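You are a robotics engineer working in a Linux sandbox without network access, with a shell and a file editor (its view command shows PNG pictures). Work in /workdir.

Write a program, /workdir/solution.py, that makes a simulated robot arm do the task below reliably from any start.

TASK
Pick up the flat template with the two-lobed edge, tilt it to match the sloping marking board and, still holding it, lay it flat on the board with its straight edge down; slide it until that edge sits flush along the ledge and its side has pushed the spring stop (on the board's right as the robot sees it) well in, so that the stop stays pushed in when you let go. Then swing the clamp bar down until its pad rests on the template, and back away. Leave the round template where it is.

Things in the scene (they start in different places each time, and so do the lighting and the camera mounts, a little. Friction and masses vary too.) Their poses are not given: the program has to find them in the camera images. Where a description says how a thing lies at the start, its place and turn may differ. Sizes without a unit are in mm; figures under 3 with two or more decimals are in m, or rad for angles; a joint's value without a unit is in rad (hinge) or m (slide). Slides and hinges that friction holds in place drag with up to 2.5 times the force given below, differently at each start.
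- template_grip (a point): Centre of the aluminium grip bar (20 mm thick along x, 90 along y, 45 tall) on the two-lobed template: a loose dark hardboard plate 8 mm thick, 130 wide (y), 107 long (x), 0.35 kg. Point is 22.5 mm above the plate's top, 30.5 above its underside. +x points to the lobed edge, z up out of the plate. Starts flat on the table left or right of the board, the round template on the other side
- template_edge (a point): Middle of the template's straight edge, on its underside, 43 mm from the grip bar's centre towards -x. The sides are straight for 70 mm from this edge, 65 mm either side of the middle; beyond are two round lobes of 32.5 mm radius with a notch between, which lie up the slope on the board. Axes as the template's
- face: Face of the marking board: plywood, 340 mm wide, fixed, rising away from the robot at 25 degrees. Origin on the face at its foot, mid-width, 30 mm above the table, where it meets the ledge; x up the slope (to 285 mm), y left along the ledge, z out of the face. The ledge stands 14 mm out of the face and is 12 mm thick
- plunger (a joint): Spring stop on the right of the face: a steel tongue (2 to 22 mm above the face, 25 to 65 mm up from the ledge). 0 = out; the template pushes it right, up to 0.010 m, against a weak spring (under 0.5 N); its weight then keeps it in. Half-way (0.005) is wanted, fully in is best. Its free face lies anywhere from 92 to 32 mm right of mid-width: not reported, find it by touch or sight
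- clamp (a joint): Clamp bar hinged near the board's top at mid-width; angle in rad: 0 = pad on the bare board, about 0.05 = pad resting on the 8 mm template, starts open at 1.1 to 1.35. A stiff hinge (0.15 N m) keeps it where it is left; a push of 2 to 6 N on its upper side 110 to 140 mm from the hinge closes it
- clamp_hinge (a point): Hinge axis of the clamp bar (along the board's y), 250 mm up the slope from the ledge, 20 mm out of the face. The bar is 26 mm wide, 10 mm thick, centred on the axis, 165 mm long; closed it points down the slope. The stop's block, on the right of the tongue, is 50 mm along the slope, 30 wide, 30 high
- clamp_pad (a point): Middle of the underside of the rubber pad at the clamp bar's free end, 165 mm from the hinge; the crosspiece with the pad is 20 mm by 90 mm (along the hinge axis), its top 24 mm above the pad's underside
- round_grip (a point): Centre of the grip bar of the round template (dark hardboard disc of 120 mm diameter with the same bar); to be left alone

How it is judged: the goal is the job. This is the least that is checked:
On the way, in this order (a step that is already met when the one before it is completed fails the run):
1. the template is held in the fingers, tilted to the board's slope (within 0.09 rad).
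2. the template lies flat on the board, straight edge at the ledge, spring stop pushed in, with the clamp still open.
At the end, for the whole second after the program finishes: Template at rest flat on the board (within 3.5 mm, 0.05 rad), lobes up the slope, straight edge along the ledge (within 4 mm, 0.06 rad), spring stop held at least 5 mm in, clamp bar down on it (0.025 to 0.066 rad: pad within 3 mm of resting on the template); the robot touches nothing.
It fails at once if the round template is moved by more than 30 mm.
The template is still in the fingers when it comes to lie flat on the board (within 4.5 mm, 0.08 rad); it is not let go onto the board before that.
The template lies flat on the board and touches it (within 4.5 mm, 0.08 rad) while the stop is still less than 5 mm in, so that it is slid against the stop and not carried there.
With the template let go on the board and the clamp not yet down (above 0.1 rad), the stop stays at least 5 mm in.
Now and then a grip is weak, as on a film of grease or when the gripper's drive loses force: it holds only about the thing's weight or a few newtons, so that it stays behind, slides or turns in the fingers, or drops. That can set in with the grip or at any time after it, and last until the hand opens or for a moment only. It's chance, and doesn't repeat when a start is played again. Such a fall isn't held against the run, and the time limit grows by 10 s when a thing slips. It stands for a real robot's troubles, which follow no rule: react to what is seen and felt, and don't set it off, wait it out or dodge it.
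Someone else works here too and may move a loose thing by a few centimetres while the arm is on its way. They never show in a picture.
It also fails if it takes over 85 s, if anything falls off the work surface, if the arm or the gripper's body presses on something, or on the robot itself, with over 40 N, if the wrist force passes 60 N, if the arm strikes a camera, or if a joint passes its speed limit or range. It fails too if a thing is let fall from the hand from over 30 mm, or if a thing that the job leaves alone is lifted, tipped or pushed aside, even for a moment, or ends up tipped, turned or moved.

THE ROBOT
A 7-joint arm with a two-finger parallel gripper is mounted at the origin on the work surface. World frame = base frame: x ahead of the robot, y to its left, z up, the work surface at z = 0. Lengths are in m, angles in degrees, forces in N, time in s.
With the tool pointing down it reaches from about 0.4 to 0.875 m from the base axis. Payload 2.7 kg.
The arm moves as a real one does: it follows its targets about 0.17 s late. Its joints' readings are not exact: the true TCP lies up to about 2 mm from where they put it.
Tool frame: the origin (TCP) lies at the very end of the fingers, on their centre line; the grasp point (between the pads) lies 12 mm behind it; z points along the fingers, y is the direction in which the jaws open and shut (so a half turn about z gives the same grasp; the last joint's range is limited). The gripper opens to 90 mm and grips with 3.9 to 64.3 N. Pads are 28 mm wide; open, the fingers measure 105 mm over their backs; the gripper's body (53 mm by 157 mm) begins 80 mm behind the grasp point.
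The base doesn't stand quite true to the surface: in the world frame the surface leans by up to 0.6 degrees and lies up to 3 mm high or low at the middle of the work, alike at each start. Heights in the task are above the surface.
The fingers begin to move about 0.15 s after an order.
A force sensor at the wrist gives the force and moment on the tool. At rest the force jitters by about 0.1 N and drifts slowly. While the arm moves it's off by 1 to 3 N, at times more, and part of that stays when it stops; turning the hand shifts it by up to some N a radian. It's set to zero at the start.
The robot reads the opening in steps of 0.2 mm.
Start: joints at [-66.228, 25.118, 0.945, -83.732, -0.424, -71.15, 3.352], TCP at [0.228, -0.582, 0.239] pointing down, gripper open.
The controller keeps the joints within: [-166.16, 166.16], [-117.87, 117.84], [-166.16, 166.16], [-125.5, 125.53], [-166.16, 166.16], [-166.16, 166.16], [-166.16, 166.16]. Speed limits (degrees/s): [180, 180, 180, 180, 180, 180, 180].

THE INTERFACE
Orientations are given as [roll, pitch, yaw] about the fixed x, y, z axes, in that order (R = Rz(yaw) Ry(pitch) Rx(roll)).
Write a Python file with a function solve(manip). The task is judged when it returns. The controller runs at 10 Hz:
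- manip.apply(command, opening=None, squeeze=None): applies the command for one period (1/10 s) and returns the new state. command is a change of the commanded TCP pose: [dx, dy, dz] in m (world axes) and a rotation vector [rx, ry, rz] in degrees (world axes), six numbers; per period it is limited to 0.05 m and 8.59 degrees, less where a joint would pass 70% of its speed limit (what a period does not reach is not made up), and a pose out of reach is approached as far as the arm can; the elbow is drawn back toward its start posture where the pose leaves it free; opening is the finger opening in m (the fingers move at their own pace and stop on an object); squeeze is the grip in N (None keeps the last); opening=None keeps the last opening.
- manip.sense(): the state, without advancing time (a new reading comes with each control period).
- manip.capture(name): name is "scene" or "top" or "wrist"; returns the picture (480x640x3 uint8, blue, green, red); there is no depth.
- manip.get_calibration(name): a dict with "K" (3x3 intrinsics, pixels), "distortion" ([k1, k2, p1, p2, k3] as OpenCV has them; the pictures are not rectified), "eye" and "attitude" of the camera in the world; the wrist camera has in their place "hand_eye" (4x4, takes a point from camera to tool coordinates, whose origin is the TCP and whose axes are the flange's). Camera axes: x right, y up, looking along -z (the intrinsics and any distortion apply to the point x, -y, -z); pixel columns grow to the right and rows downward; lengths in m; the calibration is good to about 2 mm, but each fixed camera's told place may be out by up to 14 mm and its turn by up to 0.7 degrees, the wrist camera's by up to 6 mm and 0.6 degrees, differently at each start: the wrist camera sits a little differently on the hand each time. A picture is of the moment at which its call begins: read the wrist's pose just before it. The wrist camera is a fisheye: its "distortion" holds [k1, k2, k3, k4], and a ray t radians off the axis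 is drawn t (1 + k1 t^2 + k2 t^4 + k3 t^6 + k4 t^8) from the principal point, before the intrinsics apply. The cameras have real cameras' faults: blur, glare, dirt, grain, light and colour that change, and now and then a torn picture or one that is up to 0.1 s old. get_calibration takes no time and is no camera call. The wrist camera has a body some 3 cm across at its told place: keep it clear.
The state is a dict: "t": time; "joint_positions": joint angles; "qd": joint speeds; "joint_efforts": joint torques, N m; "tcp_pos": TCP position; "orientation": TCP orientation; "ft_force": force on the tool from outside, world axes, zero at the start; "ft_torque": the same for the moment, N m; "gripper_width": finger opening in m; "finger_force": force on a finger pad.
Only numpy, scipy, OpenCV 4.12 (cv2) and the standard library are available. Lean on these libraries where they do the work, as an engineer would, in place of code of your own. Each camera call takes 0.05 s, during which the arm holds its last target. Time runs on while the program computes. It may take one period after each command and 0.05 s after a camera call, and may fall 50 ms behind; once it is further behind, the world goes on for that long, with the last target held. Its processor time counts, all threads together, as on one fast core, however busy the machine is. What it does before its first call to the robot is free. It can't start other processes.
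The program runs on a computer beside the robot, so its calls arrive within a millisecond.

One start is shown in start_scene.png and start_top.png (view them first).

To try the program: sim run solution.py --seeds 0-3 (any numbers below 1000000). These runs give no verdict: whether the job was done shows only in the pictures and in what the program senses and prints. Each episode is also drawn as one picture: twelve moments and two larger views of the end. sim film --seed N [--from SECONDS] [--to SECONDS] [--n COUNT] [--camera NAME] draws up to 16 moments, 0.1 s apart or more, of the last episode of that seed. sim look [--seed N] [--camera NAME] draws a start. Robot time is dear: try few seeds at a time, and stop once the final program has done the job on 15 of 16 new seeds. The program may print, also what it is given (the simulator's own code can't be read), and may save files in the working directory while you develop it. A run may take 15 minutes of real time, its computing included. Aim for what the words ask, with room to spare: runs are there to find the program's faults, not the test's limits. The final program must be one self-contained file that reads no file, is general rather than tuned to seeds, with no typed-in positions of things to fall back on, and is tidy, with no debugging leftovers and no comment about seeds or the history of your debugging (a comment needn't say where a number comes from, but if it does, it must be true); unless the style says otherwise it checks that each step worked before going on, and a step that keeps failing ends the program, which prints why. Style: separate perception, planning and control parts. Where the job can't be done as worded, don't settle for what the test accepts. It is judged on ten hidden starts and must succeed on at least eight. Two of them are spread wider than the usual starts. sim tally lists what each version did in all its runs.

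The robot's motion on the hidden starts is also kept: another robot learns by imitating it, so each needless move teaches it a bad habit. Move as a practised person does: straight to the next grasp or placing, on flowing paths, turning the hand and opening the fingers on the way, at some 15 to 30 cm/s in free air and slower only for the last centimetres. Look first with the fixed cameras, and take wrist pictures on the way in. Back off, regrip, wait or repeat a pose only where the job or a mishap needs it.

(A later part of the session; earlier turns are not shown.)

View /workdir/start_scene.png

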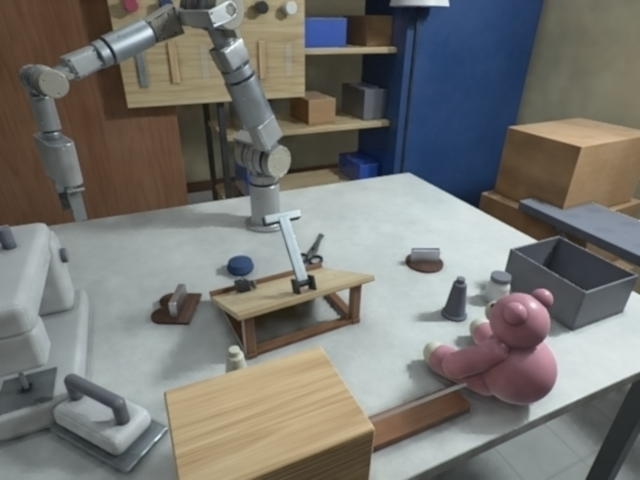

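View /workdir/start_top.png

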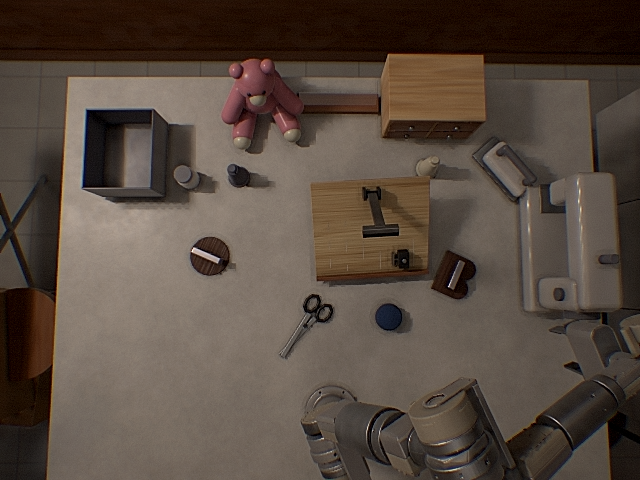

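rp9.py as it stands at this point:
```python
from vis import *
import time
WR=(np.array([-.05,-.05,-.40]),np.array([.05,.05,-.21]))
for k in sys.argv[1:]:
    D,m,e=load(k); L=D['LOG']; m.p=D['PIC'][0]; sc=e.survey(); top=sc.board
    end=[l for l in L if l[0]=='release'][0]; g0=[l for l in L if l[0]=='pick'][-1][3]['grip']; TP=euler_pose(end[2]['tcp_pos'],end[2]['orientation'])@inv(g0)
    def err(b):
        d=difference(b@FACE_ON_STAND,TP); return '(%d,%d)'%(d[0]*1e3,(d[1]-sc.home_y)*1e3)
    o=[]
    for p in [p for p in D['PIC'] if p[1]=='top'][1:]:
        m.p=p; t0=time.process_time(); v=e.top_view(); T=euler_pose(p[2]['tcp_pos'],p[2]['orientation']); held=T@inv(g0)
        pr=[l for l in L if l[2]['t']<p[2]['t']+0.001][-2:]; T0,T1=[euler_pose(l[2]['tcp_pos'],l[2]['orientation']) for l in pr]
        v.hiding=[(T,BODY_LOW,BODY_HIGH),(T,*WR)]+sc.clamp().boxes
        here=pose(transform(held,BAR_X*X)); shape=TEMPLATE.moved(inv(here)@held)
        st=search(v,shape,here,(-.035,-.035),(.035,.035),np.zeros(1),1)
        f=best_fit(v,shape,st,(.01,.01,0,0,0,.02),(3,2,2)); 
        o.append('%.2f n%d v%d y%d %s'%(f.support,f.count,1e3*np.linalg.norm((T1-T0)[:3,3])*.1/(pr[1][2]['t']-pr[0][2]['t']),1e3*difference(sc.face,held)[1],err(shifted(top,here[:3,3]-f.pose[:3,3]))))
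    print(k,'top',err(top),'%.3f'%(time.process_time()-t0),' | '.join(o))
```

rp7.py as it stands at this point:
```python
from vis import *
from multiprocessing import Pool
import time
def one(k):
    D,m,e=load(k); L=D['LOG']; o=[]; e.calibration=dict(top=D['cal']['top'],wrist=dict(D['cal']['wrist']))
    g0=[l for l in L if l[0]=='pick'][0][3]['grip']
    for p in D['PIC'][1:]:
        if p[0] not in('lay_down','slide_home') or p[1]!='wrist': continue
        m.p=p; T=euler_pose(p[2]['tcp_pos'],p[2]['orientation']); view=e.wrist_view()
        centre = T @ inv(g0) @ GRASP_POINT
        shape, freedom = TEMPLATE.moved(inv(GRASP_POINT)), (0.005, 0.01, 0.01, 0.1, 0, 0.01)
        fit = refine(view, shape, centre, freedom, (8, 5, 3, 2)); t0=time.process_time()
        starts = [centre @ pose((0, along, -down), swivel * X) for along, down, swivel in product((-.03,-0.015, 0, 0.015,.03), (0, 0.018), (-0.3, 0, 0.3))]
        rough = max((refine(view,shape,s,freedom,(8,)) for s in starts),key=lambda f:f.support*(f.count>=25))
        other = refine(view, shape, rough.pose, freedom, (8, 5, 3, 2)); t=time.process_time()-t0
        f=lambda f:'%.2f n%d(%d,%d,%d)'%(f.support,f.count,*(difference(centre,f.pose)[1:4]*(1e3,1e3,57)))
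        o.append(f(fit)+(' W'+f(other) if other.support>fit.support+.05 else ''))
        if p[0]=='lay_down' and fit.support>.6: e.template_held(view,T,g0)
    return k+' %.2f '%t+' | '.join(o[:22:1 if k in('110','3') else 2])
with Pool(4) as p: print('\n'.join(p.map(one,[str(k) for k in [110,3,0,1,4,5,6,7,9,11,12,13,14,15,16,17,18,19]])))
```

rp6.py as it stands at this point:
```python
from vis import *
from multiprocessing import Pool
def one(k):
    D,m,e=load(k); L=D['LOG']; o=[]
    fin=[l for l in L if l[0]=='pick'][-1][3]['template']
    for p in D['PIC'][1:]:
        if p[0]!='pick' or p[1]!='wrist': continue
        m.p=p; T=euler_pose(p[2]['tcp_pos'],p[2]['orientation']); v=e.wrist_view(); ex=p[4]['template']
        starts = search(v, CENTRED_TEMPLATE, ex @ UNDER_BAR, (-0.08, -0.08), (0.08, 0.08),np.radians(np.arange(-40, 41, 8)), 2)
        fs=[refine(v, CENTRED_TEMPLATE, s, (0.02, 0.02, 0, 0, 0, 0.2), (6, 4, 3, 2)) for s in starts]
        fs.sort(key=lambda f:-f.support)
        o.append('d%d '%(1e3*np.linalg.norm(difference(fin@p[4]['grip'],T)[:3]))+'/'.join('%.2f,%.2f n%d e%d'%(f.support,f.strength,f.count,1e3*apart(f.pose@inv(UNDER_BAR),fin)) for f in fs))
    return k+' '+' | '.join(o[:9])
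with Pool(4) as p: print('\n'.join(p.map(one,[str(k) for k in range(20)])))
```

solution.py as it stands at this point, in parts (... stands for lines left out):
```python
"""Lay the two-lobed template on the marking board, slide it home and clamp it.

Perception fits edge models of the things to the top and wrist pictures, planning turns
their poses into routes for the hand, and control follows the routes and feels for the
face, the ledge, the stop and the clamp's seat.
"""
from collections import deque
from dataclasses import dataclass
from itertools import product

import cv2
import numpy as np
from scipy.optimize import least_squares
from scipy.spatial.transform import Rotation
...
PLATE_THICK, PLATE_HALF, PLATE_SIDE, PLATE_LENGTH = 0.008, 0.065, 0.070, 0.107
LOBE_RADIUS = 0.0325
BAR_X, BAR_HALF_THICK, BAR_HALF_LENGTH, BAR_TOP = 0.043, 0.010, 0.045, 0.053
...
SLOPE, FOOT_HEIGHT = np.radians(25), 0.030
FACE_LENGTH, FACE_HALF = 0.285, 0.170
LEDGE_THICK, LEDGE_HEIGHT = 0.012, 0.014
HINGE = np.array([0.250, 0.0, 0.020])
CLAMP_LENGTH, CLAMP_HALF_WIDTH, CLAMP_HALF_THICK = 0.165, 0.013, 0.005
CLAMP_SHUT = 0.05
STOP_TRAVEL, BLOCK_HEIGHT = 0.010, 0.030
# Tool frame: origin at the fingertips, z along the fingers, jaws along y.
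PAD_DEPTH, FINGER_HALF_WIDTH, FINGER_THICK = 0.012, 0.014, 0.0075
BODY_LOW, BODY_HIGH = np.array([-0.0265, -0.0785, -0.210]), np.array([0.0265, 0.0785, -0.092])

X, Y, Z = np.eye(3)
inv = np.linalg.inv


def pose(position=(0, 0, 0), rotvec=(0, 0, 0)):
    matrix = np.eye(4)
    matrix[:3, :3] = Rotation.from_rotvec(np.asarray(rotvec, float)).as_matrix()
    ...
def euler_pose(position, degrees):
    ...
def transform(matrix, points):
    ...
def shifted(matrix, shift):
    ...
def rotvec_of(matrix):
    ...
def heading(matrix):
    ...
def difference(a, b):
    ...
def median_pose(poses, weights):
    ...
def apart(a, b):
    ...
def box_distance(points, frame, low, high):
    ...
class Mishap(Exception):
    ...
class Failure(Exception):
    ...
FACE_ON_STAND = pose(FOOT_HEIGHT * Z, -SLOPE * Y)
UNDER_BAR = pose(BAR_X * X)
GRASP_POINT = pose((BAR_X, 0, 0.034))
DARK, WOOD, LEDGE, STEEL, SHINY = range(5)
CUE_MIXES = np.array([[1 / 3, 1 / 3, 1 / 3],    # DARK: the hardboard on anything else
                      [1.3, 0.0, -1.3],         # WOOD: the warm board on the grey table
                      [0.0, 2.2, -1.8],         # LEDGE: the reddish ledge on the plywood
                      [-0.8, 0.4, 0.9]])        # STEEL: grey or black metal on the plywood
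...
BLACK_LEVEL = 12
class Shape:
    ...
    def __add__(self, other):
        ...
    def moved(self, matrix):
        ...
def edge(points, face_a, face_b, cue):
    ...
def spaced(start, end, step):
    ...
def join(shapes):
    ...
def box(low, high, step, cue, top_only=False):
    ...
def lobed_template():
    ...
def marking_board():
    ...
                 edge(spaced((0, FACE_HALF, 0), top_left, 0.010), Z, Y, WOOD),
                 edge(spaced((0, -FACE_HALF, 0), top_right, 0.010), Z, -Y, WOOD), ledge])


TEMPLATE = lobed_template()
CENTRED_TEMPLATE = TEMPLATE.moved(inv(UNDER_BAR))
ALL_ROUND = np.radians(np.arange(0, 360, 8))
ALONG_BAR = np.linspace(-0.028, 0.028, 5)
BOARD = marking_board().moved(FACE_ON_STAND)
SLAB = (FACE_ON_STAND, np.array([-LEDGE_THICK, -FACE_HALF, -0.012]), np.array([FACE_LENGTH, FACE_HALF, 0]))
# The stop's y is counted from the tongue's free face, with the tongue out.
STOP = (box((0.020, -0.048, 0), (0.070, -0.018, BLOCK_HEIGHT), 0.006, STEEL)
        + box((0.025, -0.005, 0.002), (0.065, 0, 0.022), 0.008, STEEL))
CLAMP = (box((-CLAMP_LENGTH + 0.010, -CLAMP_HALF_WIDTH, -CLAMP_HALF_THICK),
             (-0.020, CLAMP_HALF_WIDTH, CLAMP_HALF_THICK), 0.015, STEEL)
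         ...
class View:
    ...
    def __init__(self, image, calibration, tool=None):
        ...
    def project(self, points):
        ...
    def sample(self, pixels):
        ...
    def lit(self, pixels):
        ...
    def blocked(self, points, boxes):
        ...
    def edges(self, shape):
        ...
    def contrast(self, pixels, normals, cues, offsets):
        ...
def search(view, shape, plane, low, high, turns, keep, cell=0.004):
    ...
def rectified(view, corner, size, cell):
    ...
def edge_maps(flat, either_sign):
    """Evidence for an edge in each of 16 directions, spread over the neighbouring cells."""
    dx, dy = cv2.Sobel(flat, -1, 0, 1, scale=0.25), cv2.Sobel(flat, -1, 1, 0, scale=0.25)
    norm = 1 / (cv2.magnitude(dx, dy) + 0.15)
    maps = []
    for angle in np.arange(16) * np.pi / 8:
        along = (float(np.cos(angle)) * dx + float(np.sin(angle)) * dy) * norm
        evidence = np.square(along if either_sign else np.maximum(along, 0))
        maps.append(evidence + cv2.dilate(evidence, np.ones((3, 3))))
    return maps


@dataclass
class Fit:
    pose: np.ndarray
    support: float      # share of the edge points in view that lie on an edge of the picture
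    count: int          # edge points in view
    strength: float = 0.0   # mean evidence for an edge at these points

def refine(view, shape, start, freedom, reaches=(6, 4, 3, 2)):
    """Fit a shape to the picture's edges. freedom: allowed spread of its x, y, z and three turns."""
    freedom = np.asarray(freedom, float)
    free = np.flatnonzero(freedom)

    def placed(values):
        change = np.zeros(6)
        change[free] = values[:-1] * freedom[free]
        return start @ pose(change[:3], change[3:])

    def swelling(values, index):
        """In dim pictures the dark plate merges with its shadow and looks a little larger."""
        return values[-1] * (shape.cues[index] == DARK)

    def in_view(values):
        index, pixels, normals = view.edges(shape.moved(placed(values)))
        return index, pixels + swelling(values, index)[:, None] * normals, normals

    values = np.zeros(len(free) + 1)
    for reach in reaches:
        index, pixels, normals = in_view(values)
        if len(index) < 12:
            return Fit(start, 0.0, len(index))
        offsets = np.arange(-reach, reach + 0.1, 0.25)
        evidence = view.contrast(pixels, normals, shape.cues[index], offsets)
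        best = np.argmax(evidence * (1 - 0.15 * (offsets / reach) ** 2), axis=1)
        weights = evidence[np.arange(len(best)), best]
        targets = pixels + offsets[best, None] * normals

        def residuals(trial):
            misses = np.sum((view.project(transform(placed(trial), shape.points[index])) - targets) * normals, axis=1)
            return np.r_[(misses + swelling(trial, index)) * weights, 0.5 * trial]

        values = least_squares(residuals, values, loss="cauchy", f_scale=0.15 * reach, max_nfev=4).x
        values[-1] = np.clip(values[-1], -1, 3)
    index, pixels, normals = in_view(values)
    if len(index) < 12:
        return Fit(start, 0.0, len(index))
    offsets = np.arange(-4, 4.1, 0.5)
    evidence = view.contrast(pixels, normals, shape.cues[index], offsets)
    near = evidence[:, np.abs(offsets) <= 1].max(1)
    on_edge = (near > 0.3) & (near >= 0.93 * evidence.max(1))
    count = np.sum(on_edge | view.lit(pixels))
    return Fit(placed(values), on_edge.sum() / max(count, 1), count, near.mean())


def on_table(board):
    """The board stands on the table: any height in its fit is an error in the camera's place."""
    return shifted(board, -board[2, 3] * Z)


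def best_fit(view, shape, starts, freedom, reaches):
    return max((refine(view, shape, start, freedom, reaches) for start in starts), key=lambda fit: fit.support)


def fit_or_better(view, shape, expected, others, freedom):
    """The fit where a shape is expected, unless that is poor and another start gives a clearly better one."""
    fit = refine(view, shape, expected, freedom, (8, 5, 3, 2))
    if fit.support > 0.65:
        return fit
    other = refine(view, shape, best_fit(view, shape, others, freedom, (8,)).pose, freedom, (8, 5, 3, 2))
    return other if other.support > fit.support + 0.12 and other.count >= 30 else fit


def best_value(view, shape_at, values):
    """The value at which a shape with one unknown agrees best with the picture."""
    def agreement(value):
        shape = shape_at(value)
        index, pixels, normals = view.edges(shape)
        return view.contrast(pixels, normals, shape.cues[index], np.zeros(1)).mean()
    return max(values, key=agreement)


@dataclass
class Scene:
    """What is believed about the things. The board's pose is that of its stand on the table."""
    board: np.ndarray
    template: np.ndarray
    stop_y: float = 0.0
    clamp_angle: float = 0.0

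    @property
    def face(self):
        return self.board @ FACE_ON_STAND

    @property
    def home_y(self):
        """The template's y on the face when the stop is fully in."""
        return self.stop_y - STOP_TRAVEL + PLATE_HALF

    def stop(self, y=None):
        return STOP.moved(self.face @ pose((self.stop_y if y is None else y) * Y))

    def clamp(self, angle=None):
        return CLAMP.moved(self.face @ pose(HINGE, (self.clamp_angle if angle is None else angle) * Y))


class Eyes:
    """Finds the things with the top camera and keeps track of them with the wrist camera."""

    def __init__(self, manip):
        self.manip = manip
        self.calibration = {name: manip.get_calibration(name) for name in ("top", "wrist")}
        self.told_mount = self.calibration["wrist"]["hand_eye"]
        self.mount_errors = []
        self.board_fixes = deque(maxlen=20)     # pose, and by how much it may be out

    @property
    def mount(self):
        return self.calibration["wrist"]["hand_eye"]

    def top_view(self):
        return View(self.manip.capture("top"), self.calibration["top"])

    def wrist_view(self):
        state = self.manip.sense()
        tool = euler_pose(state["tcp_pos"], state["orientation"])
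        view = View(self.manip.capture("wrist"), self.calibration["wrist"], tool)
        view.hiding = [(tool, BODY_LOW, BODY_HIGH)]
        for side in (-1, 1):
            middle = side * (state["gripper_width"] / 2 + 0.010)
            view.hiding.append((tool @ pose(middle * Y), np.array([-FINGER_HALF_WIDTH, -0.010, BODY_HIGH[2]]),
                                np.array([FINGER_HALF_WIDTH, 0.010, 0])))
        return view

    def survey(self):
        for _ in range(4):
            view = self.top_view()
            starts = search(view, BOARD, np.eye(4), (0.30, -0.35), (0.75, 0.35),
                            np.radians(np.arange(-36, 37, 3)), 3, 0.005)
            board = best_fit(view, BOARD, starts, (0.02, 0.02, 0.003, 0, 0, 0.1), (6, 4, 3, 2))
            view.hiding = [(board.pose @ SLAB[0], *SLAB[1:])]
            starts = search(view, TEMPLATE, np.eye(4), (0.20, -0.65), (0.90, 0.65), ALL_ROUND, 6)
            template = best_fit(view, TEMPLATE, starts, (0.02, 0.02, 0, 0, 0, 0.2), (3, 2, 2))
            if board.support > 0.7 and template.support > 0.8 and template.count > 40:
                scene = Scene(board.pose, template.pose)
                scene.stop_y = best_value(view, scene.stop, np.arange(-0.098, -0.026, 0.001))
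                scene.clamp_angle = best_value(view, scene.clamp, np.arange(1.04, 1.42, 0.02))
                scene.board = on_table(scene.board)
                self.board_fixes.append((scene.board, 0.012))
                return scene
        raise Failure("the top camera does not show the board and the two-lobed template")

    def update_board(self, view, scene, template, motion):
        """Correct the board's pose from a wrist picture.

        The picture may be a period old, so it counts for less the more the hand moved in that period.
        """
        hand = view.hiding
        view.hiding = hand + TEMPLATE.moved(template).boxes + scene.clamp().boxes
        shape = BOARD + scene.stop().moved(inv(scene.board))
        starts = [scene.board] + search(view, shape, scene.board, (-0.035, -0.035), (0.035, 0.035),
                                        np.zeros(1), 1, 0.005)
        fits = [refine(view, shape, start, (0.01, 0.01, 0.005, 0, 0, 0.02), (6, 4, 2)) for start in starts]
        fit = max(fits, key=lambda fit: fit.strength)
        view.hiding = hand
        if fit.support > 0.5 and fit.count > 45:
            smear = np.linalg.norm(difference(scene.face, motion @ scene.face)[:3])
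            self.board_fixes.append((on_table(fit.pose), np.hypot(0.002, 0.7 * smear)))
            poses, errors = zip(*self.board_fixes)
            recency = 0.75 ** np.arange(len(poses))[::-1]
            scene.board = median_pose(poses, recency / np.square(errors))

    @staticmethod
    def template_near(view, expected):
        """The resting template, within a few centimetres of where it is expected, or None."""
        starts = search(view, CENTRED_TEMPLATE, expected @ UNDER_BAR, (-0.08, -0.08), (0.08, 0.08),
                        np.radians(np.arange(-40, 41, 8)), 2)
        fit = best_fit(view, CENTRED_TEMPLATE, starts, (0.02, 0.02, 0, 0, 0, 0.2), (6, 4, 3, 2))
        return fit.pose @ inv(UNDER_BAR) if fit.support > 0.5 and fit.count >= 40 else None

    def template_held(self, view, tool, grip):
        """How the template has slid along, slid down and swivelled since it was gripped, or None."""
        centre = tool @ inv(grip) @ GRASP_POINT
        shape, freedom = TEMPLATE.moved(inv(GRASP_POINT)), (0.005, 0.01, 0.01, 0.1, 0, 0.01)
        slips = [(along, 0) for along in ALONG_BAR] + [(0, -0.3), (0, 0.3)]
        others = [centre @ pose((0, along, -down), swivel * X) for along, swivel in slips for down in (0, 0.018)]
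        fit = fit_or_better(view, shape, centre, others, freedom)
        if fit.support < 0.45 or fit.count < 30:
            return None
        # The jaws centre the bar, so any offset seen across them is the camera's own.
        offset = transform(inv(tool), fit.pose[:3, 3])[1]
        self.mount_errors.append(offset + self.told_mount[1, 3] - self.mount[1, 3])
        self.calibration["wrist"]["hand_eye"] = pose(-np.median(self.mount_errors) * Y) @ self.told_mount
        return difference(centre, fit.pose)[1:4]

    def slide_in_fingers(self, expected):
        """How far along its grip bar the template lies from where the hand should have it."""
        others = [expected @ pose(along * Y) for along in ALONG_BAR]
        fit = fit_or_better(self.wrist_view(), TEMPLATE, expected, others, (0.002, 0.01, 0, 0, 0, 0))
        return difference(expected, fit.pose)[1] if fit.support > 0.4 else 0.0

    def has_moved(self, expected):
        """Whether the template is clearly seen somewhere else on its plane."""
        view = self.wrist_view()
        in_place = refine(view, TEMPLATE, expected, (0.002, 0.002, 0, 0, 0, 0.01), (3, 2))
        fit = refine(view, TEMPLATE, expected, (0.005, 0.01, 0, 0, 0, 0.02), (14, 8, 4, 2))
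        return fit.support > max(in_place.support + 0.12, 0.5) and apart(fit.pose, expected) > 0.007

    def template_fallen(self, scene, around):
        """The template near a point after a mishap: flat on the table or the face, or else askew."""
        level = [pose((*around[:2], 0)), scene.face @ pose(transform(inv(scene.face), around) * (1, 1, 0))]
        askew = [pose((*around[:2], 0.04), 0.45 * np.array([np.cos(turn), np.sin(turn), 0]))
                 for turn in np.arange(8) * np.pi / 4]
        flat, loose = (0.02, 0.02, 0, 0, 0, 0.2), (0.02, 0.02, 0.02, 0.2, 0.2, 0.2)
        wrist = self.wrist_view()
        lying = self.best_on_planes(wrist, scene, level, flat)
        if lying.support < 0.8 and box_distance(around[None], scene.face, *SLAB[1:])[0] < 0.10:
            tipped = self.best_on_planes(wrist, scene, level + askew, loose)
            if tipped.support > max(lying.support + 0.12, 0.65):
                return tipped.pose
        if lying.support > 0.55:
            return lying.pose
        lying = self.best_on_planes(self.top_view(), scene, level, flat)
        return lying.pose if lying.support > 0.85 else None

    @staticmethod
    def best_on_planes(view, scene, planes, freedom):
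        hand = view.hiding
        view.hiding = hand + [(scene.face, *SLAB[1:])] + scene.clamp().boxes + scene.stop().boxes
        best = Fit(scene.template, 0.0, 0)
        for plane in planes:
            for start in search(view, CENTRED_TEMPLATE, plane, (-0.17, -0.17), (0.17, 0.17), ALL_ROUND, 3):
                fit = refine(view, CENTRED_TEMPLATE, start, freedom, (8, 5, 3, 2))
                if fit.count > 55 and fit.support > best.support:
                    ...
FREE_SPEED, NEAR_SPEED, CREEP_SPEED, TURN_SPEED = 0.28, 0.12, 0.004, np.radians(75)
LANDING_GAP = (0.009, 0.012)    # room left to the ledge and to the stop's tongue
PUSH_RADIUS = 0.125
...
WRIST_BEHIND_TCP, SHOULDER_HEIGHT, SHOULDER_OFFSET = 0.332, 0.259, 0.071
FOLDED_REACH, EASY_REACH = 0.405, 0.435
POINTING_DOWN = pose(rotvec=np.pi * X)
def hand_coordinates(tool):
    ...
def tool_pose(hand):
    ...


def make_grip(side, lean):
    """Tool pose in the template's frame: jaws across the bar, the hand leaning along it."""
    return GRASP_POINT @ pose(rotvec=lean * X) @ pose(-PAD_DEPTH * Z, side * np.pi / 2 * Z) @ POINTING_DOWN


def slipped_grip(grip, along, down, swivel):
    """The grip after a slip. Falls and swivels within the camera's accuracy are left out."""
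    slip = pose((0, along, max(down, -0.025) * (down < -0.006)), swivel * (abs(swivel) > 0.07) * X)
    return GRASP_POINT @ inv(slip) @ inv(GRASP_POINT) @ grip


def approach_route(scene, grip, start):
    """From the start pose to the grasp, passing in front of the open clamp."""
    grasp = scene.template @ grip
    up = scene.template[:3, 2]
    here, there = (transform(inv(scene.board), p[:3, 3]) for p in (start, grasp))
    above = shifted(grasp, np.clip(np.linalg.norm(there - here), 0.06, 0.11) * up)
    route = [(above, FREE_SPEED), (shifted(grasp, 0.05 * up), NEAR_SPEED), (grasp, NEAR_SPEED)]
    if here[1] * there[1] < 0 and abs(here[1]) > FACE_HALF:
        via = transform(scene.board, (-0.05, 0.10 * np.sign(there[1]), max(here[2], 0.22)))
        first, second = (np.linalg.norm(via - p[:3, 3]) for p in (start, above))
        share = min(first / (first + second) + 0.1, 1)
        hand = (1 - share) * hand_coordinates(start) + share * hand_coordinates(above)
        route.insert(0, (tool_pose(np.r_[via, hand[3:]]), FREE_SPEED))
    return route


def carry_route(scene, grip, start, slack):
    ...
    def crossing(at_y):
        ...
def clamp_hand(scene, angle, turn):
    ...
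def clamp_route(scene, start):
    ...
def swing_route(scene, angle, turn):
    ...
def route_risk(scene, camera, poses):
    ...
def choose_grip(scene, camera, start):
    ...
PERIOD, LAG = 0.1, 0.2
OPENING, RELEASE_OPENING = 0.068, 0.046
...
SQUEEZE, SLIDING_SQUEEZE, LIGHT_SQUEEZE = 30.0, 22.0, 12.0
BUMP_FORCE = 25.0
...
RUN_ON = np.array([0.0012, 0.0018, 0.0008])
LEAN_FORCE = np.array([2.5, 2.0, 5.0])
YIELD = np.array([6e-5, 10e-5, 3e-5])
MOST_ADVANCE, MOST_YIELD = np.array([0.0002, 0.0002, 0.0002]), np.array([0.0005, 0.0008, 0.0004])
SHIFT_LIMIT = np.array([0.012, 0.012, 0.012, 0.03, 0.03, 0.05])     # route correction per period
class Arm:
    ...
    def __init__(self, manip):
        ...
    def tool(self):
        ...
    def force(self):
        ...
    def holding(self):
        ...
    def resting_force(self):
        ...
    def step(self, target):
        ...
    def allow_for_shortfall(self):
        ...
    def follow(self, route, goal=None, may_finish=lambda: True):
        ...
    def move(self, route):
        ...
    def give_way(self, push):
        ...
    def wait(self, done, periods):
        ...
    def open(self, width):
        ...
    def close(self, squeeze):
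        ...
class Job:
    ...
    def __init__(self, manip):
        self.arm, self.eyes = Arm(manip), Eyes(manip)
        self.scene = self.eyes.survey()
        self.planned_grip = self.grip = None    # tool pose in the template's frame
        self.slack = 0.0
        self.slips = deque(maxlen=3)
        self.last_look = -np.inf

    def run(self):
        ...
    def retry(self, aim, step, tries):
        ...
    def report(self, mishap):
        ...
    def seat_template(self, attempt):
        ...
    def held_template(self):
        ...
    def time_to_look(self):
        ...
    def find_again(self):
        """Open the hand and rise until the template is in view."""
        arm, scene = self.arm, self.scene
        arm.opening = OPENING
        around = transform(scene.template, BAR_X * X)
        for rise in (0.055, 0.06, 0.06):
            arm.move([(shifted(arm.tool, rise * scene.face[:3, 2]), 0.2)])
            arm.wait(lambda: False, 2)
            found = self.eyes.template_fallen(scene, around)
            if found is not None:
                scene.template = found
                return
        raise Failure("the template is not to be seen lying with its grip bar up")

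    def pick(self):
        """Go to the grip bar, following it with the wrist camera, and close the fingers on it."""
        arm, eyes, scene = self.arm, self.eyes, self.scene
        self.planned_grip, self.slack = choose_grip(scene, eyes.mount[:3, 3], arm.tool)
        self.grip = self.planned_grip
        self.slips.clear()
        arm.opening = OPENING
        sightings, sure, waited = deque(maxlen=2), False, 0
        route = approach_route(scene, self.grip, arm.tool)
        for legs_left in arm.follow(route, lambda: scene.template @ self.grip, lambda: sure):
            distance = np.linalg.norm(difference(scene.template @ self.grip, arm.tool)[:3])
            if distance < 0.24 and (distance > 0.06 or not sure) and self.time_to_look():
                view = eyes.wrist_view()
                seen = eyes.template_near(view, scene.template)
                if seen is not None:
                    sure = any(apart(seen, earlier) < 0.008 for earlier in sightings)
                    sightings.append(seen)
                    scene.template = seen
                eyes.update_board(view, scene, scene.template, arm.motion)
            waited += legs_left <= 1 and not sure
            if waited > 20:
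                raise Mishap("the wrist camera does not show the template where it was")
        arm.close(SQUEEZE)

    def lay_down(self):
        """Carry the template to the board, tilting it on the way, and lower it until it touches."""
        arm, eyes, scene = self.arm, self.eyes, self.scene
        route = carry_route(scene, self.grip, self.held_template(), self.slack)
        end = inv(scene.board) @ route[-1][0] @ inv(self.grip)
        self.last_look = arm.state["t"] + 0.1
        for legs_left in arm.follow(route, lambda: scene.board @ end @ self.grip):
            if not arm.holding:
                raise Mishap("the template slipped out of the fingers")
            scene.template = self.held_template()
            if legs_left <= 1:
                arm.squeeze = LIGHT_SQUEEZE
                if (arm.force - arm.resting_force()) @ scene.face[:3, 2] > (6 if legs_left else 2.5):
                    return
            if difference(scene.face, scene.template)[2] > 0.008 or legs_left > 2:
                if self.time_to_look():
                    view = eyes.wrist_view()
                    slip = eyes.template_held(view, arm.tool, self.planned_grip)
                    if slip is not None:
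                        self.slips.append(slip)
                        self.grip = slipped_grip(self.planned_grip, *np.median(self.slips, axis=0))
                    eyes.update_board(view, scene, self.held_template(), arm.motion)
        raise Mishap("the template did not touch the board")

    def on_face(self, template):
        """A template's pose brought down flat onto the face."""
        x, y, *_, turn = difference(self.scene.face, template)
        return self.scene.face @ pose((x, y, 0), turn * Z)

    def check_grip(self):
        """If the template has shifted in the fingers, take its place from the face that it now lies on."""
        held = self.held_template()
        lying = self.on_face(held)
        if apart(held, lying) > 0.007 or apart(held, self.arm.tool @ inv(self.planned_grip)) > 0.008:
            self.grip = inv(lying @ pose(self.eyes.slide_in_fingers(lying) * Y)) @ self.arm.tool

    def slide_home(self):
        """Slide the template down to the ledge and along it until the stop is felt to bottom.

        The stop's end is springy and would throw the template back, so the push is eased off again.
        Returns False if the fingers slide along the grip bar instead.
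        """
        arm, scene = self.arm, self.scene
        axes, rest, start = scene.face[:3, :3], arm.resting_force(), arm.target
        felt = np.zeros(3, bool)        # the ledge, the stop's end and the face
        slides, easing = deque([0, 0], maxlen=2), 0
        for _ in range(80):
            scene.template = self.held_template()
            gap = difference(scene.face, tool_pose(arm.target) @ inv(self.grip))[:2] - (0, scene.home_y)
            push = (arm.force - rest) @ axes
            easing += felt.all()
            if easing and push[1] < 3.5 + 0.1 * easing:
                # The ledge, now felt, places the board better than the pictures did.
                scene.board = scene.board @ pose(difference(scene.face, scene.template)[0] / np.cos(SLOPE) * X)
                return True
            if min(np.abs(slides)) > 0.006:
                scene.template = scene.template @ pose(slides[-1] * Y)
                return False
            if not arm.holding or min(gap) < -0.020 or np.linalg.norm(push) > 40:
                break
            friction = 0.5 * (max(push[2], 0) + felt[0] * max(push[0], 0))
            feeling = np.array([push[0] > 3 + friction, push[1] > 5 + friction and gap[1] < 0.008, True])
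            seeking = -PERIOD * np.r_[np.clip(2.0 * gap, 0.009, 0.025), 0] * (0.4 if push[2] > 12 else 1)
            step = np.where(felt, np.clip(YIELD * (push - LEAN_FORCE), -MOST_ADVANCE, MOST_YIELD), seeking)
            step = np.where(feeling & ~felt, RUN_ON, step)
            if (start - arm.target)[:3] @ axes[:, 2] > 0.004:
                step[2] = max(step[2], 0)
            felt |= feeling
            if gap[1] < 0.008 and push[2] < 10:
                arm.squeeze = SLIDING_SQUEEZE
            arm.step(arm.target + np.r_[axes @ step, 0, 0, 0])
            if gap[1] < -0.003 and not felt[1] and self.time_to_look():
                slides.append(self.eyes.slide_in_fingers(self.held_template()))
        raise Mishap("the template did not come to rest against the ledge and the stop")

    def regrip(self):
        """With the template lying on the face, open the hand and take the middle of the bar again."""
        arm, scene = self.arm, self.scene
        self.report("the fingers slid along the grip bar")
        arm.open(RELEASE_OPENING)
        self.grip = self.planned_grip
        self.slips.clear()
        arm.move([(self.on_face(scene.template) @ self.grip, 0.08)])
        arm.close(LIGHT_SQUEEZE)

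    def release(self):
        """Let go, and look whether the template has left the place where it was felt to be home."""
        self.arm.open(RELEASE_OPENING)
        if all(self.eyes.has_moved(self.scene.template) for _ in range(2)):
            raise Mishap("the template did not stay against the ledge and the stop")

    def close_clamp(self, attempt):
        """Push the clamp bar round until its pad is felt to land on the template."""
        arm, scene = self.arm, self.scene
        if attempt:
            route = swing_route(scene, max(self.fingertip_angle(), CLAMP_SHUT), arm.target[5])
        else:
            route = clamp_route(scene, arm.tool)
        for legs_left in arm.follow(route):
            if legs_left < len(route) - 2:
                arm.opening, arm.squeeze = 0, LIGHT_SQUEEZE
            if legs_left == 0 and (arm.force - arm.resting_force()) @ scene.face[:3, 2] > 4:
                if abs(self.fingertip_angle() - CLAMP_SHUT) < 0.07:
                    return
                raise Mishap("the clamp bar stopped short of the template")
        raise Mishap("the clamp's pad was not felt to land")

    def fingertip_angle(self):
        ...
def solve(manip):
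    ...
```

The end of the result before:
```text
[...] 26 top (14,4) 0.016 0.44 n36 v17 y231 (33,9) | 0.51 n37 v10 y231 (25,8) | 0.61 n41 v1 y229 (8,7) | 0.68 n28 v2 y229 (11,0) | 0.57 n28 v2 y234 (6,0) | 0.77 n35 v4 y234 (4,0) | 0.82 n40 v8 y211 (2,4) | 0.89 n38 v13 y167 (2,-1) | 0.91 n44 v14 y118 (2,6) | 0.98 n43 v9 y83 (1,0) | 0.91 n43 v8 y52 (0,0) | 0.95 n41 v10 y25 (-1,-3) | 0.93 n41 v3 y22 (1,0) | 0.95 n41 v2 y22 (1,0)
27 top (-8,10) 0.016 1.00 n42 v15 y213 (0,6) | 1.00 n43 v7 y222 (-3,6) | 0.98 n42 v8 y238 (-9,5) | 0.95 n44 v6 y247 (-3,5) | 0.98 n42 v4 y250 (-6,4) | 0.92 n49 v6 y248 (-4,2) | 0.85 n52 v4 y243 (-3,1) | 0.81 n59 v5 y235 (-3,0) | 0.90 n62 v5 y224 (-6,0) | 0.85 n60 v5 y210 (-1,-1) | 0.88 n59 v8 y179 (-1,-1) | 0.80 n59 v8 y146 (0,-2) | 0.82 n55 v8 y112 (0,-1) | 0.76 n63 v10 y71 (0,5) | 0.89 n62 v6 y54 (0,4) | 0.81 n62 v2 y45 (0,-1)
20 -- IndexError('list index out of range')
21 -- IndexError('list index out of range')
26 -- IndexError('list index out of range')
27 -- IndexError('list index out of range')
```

```bash
cd /workdir && sed -i "s/o.append('%.2f n%d v%d y%d %s'%(\(.*\)))$/o.append('%.1f'%np.degrees(heading(f.pose)))/" rp9.py && sed -i "s/print(k,'top',err(top),/print(k,'endyaw %.1f'%np.degrees(difference(top@FACE_ON_STAND,TP)[5]),/" rp9.py && OMP_NUM_THREADS=1 python3 rp9.py 20 21 26 27
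python3 - <<'E'
import pickle,numpy as np
print([tuple(np.percentile(pickle.load(open(f'/workdir/d/run{k}.pkl','rb'))['PIC'][0][3].max(2),[1,50]).astype(int).tolist()) for k in range(28)])
E
sed -i 's/\[110,3,0,1,4,5,6,7,9,11,12,13,14,15,16,17,18,19\]/[110,13,120,121,122,1,5,17,18,19,23,24,25]/; s/1 if k in(.110.,.3.) else 2/1/' rp7.py; sed -i "s/if p\[0\] not in('lay_down','slide_home')/if p[0] not in('lay_down',)/" rp7.py; OMP_NUM_THREADS=1 python3 rp7.py
```

```text
20 endyaw 0.3 0.017 -0.3 | -2.1 | -0.3 | -2.6 | -2.2 | -0.2 | -0.2 | -1.2 | -0.2 | -0.6 | -0.4 | -0.3 | -1.3 | -1.1 | -1.0
21 endyaw 0.7 0.017 -0.8 | -0.2 | -0.5 | -0.2 | -2.1 | -1.7 | -0.7 | -1.3 | -0.8 | -0.9 | -1.1 | -1.2 | -1.8 | -0.1 | 0.0
26 endyaw 0.3 0.017 0.1 | 0.2 | 2.9 | 1.4 | -0.6 | -0.5 | -0.8 | -0.3 | -0.5 | -0.4 | -2.0 | -2.2 | -0.1 | -0.0
27 endyaw 0.9 0.015 0.3 | -2.0 | -5.4 | -0.4 | -3.0 | 0.2 | -0.1 | -0.5 | -4.1 | 0.5 | 0.3 | -0.6 | -0.4 | -0.9 | -0.0 | -0.3
[(29, 110), (34, 126), (11, 99), (23, 107), (21, 99), (38, 138), (15, 105), (20, 108), (8, 82), (44, 180), (24, 122), (68, 193), (33, 144), (22, 105), (26, 117), (24, 116), (33, 135), (20, 111), (47, 184), (26, 107), (19, 112), (24, 115), (22, 109), (28, 103), (14, 96), (26, 115), (20, 102), (22, 109)]
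110 0.12 0.94 n51(5,-6,0) | 0.96 n51(5,-5,0) | 0.94 n51(5,-4,0) | 0.96 n51(5,-3,0) | 0.85 n52(3,0,0) | 0.59 n46(2,-7,-2) W0.80 n51(-12,-4,25) | 0.55 n42(5,0,3) W0.74 n34(22,-54,19) | 0.57 n47(-5,3,9) W0.89 n36(14,-12,11) | 0.62 n47(-5,-10,8) W0.80 n41(24,-26,0)
13 0.13 1.00 n51(0,1,1) | 1.00 n50(0,0,1) | 1.00 n52(0,0,0) | 1.00 n51(-1,3,0) | 1.00 n53(-1,3,0) | 1.00 n53(-1,2,0) | 0.98 n53(-1,1,0) | 1.00 n45(-1,1,0) | 1.00 n42(-1,1,0) | 0.70 n43(2,-8,-1) | 0.59 n34(6,-4,0) W0.79 n47(-10,5,28) | 0.88 n43(10,-6,0) | 0.97 n38(3,4,0) | 0.94 n50(2,3,0) | 1.00 n37(3,4,0) | 0.96 n48(3,3,0)
120 0.12 0.97 n34(-3,3,0) | 1.00 n51(-2,3,0) | 1.00 n53(-4,5,0) | 1.00 n52(-3,3,0) | 0.98 n50(-2,2,0) | 1.00 n45(0,0,0) | 1.00 n46(-3,5,0) | 1.00 n42(-3,4,0) | 1.00 n43(-2,2,0) | 1.00 n38(-2,3,0) | 1.00 n41(-2,3,0) | 1.00 n40(-3,3,0) | 0.98 n41(-7,11,0) | 0.96 n28(-4,2,1) | 0.97 n40(-3,3,-3) | 1.00 n43(-3,3,-3) | 0.90 n39(-3,4,-3) | 0.93 n30(-3,3,-1) | 1.00 n31(-2,5,-2) | 1.00 n39(-2,4,-2) | 0.90 n41(-2,4,0) | 0.90 n40(-2,4,0)
121 0.11 1.00 n26(2,4,0) | 1.00 n40(3,4,0) | 1.00 n43(4,1,-2) | 1.00 n44(6,-4,-1) | 1.00 n35(5,1,-2) | 1.00 n35(4,2,-2) | 1.00 n35(4,4,-3) | 1.00 n33(4,3,-2) | 1.00 n30(4,3,-2) | 1.00 n25(4,2,0) | 1.00 n25(4,3,-1) | 1.00 n24(3,3,0) | 1.00 n24(4,4,-1) | 1.00 n36(2,5,0) | 1.00 n32(4,2,-2)
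122 0.11 1.00 n31(0,-1,0) | 1.00 n35(0,-1,0) | 1.00 n33(0,-1,-1) | 1.00 n34(0,-1,0) | 1.00 n34(0,0,-1) | 1.00 n36(0,0,-1) | 0.97 n35(0,-1,-1) | 1.00 n43(0,-1,-1) | 0.98 n48(0,-1,-1) | 1.00 n45(0,-1,-1) | 1.00 n37(0,-1,-1) | 1.00 n34(0,-2,-1) | 1.00 n31(5,-14,-3) | 1.00 n29(4,-12,-2) | 1.00 n28(8,-19,-2) | 0.89 n36(0,0,-1) W0.97 n30(4,-4,-11) | 1.00 n35(0,-3,-1) | 1.00 n34(4,-13,-1) | 0.97 n32(5,-16,-2)
1 0.11 1.00 n37(2,0,-1) | 1.00 n51(2,0,0) | 1.00 n48(1,0,-1) | 0.98 n41(1,0,-1) | 1.00 n41(1,1,0) | 1.00 n36(1,2,-1) | 1.00 n29(2,0,0)
5 0.12 1.00 n23(5,1,-4) | 1.00 n34(3,-2,0) | 1.00 n43(4,-2,-2) | 1.00 n39(4,-1,-1) | 1.00 n35(4,-2,-1) | 1.00 n30(3,0,-2) | 1.00 n34(4,-3,-1) | 1.00 n28(3,0,-2) | 1.00 n31(4,-1,-1) | 1.00 n33(4,-2,-1) | 1.00 n26(4,-1,-1) | 1.00 n25(4,-3,-1)
17 0.11 1.00 n27(-3,2,1) | 1.00 n38(-3,5,0) | 1.00 n39(-3,5,0) | 1.00 n40(-3,3,0) | 1.00 n34(-3,1,0) | 1.00 n38(-3,2,0) | 1.00 n43(-3,1,0) | 1.00 n40(-3,0,0) | 0.95 n40(-2,8,-1) | 1.00 n41(-2,10,0) | 1.00 n37(-2,7,0) | 1.00 n32(-3,1,0) | 1.00 n40(-3,3,0)
18 0.12 1.00 n34(-1,2,0) | 1.00 n38(-1,2,0) | 1.00 n39(0,2,-1) | 1.00 n44(-1,3,0) | 1.00 n49(-1,4,-1) | 1.00 n43(-1,4,-1) | 1.00 n39(-1,5,-1) | 0.97 n38(0,3,-2) | 1.00 n36(-1,3,-1) | 1.00 n34(0,3,-1) | 1.00 n25(-1,4,-1) | 1.00 n26(0,0,-1) | 1.00 n27(0,0,-1)
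19 0.10 0.86 n29(7,4,1) | 1.00 n26(-5,0,1) | 1.00 n25(-4,-1,1) | 1.00 n29(-4,2,0) | 1.00 n33(-4,0,0) | 1.00 n36(-4,0,0) | 1.00 n44(-5,-3,0) | 1.00 n41(-4,-1,-1) | 1.00 n45(-4,-2,-1) | 1.00 n40(-4,-2,0) | 1.00 n37(-4,0,0) | 1.00 n35(-3,1,0) | 1.00 n31(-4,-1,0)
23 0.11 0.84 n56(-2,4,2) | 0.98 n55(-3,5,3) | 1.00 n55(0,3,-1) | 0.95 n55(0,2,-1) | 0.96 n54(0,3,0) | 0.93 n54(-1,4,0) | 1.00 n55(0,4,0) | 0.95 n56(0,1,0) | 0.95 n56(0,1,0) | 0.85 n55(0,1,0) | 0.84 n55(0,1,0)
24 0.11 0.94 n52(2,0,-1) | 0.94 n50(2,2,0) | 0.92 n50(2,2,0) | 0.90 n49(1,0,0) | 0.90 n51(1,1,0) | 0.94 n51(1,1,0) | 0.92 n51(1,2,0) | 0.94 n51(1,2,0) | 0.82 n51(1,1,0) | 0.94 n51(2,1,-1) | 0.94 n51(1,1,0) | 0.96 n50(1,1,-1) | 0.86 n49(1,1,-1) | 0.92 n50(1,1,-2) | 0.92 n51(1,2,-1)
25 0.11 0.81 n48(0,8,0) W0.94 n47(-7,17,11) | 1.00 n52(0,7,0) | 1.00 n49(1,4,0) | 1.00 n49(1,4,0) | 1.00 n48(1,5,0) | 0.96 n49(1,4,1) | 1.00 n50(0,5,1) | 1.00 n50(0,6,1) | 1.00 n53(0,5,1) | 1.00 n50(1,4,0) | 0.98 n53(1,4,0) | 0.97 n38(1,5,0) | 0.94 n31(1,5,0)
```

```bash
cd /workdir && cp solution.py bak2.py && python3 - <<'E'
s=open('solution.py').read()
def rep(a,b):
    global s
    assert s.count(a)==1,(s.count(a),a)
    s=s.replace(a,b)
def between(a,b,new):
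    global s
    i=s.index(a); j=s.index(b,i); s=s[:i]+new+s[j:]
rep('''Perception fits edge models of the things to the top and wrist pictures, planning turns
their poses into routes for the hand, and control follows the routes and feels for the
face, the ledge, the stop and the clamp's seat.''','''Perception fits edge models of the things to the top and wrist pictures, planning turns
their poses into routes for the hand, and control follows the routes and feels for the
face, the ledge, the stop and the clamp's seat.''')
rep('''np.array([0.0265, 0.0785, -0.092])
''','''np.array([0.0265, 0.0785, -0.092])
WRIST_LOW, WRIST_HIGH = np.array([-0.05, -0.05, -0.40]), np.array([0.05, 0.05, -0.21])
''')
between("def fit_or_better","def best_value","")
rep("ALONG_BAR = np.linspace(-0.028, 0.028, 5)\n","")
rep("    strength: float = 0.0   # mean evidence for an edge at these points\n","")
rep(", count, near.mean())",", count)")
between('class Eyes:','    def top_view','''class Eyes:
    """Finds and follows the things with the top camera, and guides the grasp with the wrist camera."""

    def __init__(self, manip):
        self.manip = manip
        self.calibration = {name: manip.get_calibration(name) for name in ("top", "wrist")}
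        self.wrist_lens = self.calibration["wrist"]["hand_eye"][:3, 3]
        self.surveyed_board = None              # where the top camera's told pose puts it
        self.board_fixes = deque(maxlen=20)     # pose, and by how much it may be out

''')
rep('''                scene.board = on_table(scene.board)
                self.board_fixes.append((scene.board, 0.012))
''','''                # The board stands on the table: any height in its fit is an error in the camera's place.
                scene.board = self.surveyed_board = shifted(board.pose, -board.pose[2, 3] * Z)
                self.board_fixes.append((scene.board, 0.012))
''')
between("def on_table","def best_fit","")
between("    def update_board","    @staticmethod\n    def template_near",'''    def board_by_template(self, scene, tool):
        """The board's pose, from where the top camera shows the template beside it, or None.

        The camera's own error shifts both alike, and the arm knows where the template is.
        """
        view = self.top_view()
        view.hiding = [(tool, BODY_LOW, BODY_HIGH), (tool, WRIST_LOW, WRIST_HIGH)] + scene.clamp().boxes
        centre = pose(transform(scene.template, BAR_X * X))
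        shape = TEMPLATE.moved(inv(centre) @ scene.template)
        expected = shifted(centre, (self.surveyed_board - scene.board)[:3, 3])
        starts = [expected] + search(view, shape, expected, (-0.04, -0.04), (0.04, 0.04), np.zeros(1), 1)
        fit = best_fit(view, shape, starts, (0.01, 0.01, 0, 0, 0, 0.02), (3, 2, 2))
        if fit.support < 0.75 or fit.count < 25:
            return None
        return shifted(self.surveyed_board, (centre - fit.pose)[:3, 3]) @ pose(rotvec=-heading(fit.pose) * Z)

    def update_board(self, scene, tool, motion):
        """Correct the board's pose. A picture may be a period old, so it counts for less in fast motion."""
        board = self.board_by_template(scene, tool)
        if board is not None:
            smear = apart(scene.template, motion @ scene.template)
            distance = np.linalg.norm((scene.template - scene.face)[:3, 3])
            self.board_fixes.append((board, np.linalg.norm((0.002, 0.7 * smear, 0.025 * distance))))
            poses, errors = zip(*self.board_fixes)
            recency = 0.75 ** np.arange(len(poses))[::-1]
            scene.board = median_pose(poses, recency / np.square(errors))

    def gap_to_home(self, scene, tool):
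        """How far the template on the face is seen from the ledge and from the stop's end, or None."""
        board = self.board_by_template(scene, tool)
        if board is None:
            return None
        return difference(board @ FACE_ON_STAND, scene.template)[:2] - (0, scene.home_y)

''')
between("    def template_held","    def template_fallen",'''    def slide_in_fingers(self, expected):
        """How far along its grip bar the template lies from where the hand should have it."""
        starts = [expected @ pose(along * Y) for along in np.linspace(-0.028, 0.028, 5)]
        fit = best_fit(self.wrist_view(), TEMPLATE, starts, (0.004, 0.01, 0, 0, 0, 0), (8, 5, 3, 2))
        return difference(expected, fit.pose)[1] if fit.support > 0.6 else 0.0

''')
between("def slipped_grip","def approach_route","")
rep("eyes.mount[:3, 3]","eyes.wrist_lens")
rep("        self.slips = deque(maxlen=3)\n","")
rep("        self.slips.clear()\n        arm.opening = OPENING","        arm.opening = OPENING")
rep('''                view = eyes.wrist_view()
                seen = eyes.template_near(view, scene.template)
''','''                seen = eyes.template_near(scene.template)
''')
rep("                eyes.update_board(view, scene, scene.template, arm.motion)\n","")
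rep('''    @staticmethod
    def template_near(view, expected):
        """The resting template, within a few centimetres of where it is expected, or None."""
''','''    def template_near(self, expected):
        """The resting template, within a few centimetres of where it is expected, or None."""
        view = self.wrist_view()
''')
rep("        self.last_look = arm.state[\"t\"] + 0.1\n","")
between("            if difference(scene.face, scene.template)[2] > 0.008 or legs_left > 2:","        raise Mishap(\"the template did not touch",'''            _, y, height = difference(scene.face, scene.template)[:3]
            if abs(y) < FACE_HALF + 0.10 and (height > 0.006 or legs_left > 2) and self.time_to_look():
                eyes.update_board(scene, arm.tool, arm.motion)
''')
between("    def check_grip","    def slide_home",'''    def check_grip(self):
        """A touch-down at the wrong height means that the template has shifted in the fingers."""
        arm, eyes, scene = self.arm, self.eyes, self.scene
        lying = self.on_face(scene.template)
        if apart(scene.template, lying) > 0.007:
            self.report("the template has shifted in the fingers")
            scene.template = lying @ pose(eyes.slide_in_fingers(lying) * Y)
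            self.grip = inv(scene.template) @ arm.tool
            eyes.board_fixes.clear()
            eyes.update_board(scene, arm.tool, arm.motion)

''')
between("        slides, easing =","            if not arm.holding or min(gap)",'''        lagging = easing = 0
        for _ in range(80):
            scene.template = self.held_template()
            gap = difference(scene.face, tool_pose(arm.target) @ inv(self.grip))[:2] - (0, scene.home_y)
            push = (arm.force - rest) @ axes
            easing += felt.all()
            if easing and push[1] < 3.5 + 0.1 * easing:
                return True
            if gap[1] < -0.005 and not felt[1] and self.time_to_look():
                seen = self.eyes.gap_to_home(scene, arm.tool)
                if seen is not None:
                    lag = seen[1] + scene.home_y - difference(scene.face, scene.template)[1]
                    lagging = lagging + 1 if lag > 0.005 else 0
                    if lagging == 2:
                        scene.template = scene.template @ pose(lag * Y)
                        return max(seen) < 0.002
''')
rep('''            if gap[1] < -0.003 and not felt[1] and self.time_to_look():
                slides.append(self.eyes.slide_in_fingers(self.held_template()))
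''','')
rep("        Returns False if the fingers slide along the grip bar instead.","        Returns False if the fingers slide along the grip bar and leave the template short.")
rep("        self.slips.clear()\n","")
between("    def release","    def close_clamp",'''    def release(self):
        """Let go, and look whether the template stays against the ledge with the stop pushed in."""
        self.arm.open(RELEASE_OPENING)
        for _ in range(3):
            seen = self.eyes.gap_to_home(self.scene, self.arm.tool)
            if seen is None or max(np.abs(seen)) < 0.004:
                return
        raise Mishap("the template did not stay against the ledge and the stop")

''')
open('solution.py','w').write(s)
E
sed -i 's/range(20)/range(28)/' rp6.py; OMP_NUM_THREADS=1 sed -i "s/'%.2f,%.2f n%d e%d'%(f.support,f.strength,/'%.2f n%d e%d'%(f.support,/; s/o\[:9\]/o[:5]/" rp6.py; OMP_NUM_THREADS=1 python3 rp6.py
```

```text
0 d229 0.81 n72 e5/0.59 n68 e16 | d162 0.99 n71 e11/0.50 n76 e22 | d116 0.97 n89 e7/0.51 n89 e22 | d82 0.99 n76 e0/0.65 n77 e7
1 d218 0.93 n30 e7/0.88 n32 e10 | d149 1.00 n48 e1/0.65 n46 e29 | d104 1.00 n53 e5/0.81 n47 e15 | d69 1.00 n51 e0/0.76 n37 e18
2 d218 1.00 n45 e20/1.00 n44 e20 | d151 1.00 n62 e6/0.67 n27 e61 | d106 1.00 n79 e5/0.60 n65 e5 | d70 0.99 n78 e2/0.43 n35 e78 | d208 1.00 n89 e1/1.00 n89 e4
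3 d243 0.99 n81 e25/0.98 n85 e23 | d172 1.00 n74 e4/0.90 n77 e2 | d116 1.00 n70 e1/0.81 n70 e7 | d78 1.00 n61 e0/0.48 n54 e36
4 d219 1.00 n69 e6/1.00 n69 e6 | d149 0.97 n71 e12/0.51 n73 e23 | d100 0.98 n81 e8/0.46 n71 e39 | d65 1.00 n71 e3/0.47 n62 e38 | d53 0.98 n59 e1/0.42 n55 e40
5 d232 0.47 n17 e86/0.36 n47 e76 | d163 1.00 n30 e13/0.56 n45 e21 | d117 0.98 n61 e2/0.97 n65 e4 | d82 0.95 n60 e0/0.76 n46 e20
6 d232 0.95 n60 e16/0.90 n60 e14 | d163 0.86 n72 e3/0.77 n74 e9 | d114 0.90 n89 e6/0.62 n88 e8 | d78 0.97 n76 e1/0.37 n78 e31
7 d228 1.00 n36 e3/1.00 n36 e4 | d157 0.98 n66 e3/0.98 n65 e3 | d108 0.99 n83 e2/0.52 n79 e13 | d70 0.97 n74 e1/0.56 n68 e15
8 d247 1.00 n79 e16/1.00 n78 e19 | d170 0.96 n77 e2/0.30 n63 e40 | d115 0.95 n82 e5/0.94 n82 e5 | d73 0.92 n77 e0/0.35 n68 e20
9 d209 0.59 n22 e79/0.59 n22 e79 | d145 1.00 n55 e12/1.00 n52 e11 | d114 0.97 n89 e6/0.96 n89 e6 | d88 1.00 n83 e3/1.00 n83 e3 | d57 1.00 n76 e0/0.58 n62 e8
10 d186 1.00 n21 e308/0.89 n19 e305 | d222 0.98 n48 e309/0.60 n43 e289 | d265 0.99 n79 e296/0.46 n85 e277 | d271 0.95 n79 e297/0.50 n82 e280 | d120 0.90 n21 e6/0.58 n24 e55
11 d225 0.98 n48 e1/0.98 n46 e1 | d155 0.97 n74 e0/0.92 n72 e3 | d100 0.94 n77 e1/0.49 n79 e17 | d60 0.89 n72 e0/0.39 n70 e50
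12 d232 1.00 n42 e1/0.84 n37 e24 | d181 1.00 n45 e2/0.80 n46 e19 | d125 1.00 n56 e10/0.75 n52 e13 | d85 1.00 n63 e0/0.93 n42 e20
13 d237 1.00 n77 e479/0.37 n78 e508 | d289 1.00 n79 e478/1.00 n79 e479 | d322 0.99 n82 e479/0.44 n57 e482 | d318 0.96 n79 e478/0.38 n55 e484 | d121 0.88 n76 e4/0.54 n74 e88
14 d384 0.96 n89 e324/0.51 n71 e338 | d324 1.00 n83 e317/1.00 n83 e318 | d276 1.00 n84 e321/0.99 n85 e322 | d249 0.99 n74 e326/0.99 n74 e328 | d250 0.98 n58 e326/0.41 n49 e344
15 d237 1.00 n89 e7/0.42 n86 e49 | d165 1.00 n89 e6/0.46 n85 e22 | d110 0.97 n87 e6/0.51 n79 e13 | d73 0.97 n79 e5/0.49 n61 e36 | d153 1.00 n89 e10/0.99 n89 e10
16 d230 0.85 n88 e19/0.51 n83 e50 | d155 0.98 n86 e3/0.44 n85 e38 | d106 1.00 n84 e1/0.98 n84 e0 | d71 1.00 n83 e0/1.00 n83 e0
17 d207 0.98 n59 e8/0.98 n58 e10 | d143 0.91 n79 e3/0.91 n54 e2 | d98 1.00 n69 e1/0.75 n57 e5
18 d234 1.00 n72 e37/0.46 n56 e31 | d163 0.99 n76 e4/0.34 n50 e10 | d111 1.00 n57 e4/1.00 n51 e2 | d69 1.00 n54 e5/0.62 n40 e11
19 d229 1.00 n41 e2/0.92 n38 e7 | d158 1.00 n46 e8/1.00 n44 e8 | d110 0.99 n67 e0/0.52 n64 e23 | d70 0.98 n61 e0/0.73 n56 e12
20 d253 1.00 n24 e14/0.70 n27 e37 | d200 1.00 n26 e24/1.00 n14 e62 | d153 1.00 n46 e5/0.71 n52 e22 | d114 0.96 n57 e8/0.56 n50 e33 | d77 0.98 n60 e0/0.98 n59 e0
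21 d206 1.00 n33 e3/1.00 n31 e5 | d142 1.00 n52 e2/1.00 n44 e4 | d106 0.97 n69 e1/0.89 n56 e5 | d72 0.93 n60 e0/0.64 n44 e11
22 d219 1.00 n60 e3/0.73 n55 e8 | d151 1.00 n59 e2/0.72 n53 e9 | d106 1.00 n58 e7/0.63 n62 e20 | d70 1.00 n56 e0/0.53 n53 e25
23 d259 0.82 n83 e1/0.52 n73 e43 | d180 0.88 n72 e21/0.86 n72 e21 | d115 0.86 n80 e2/0.42 n79 e28 | d80 0.96 n77 e0/0.42 n79 e21
24 d199 1.00 n87 e23/0.50 n84 e23 | d139 1.00 n89 e2/0.97 n86 e3 | d104 0.97 n80 e9/0.35 n84 e37 | d73 1.00 n56 e0/0.33 n66 e40
25 d223 1.00 n24 e3/0.94 n16 e75 | d156 1.00 n42 e4/0.86 n43 e9 | d109 0.95 n78 e6/0.85 n74 e10 | d74 1.00 n74 e0/0.51 n55 e21
26 d224 1.00 n87 e3/0.97 n89 e7 | d152 0.99 n85 e1/0.98 n85 e3 | d101 0.98 n86 e0/0.45 n78 e17 | d65 0.95 n85 e0/0.39 n77 e24
27 d250 1.00 n39 e4/1.00 n39 e4 | d178 0.98 n63 e3/0.42 n60 e42 | d113 0.83 n72 e0/0.71 n73 e7 | d66 0.88 n72 e0/0.35 n68 e39
```

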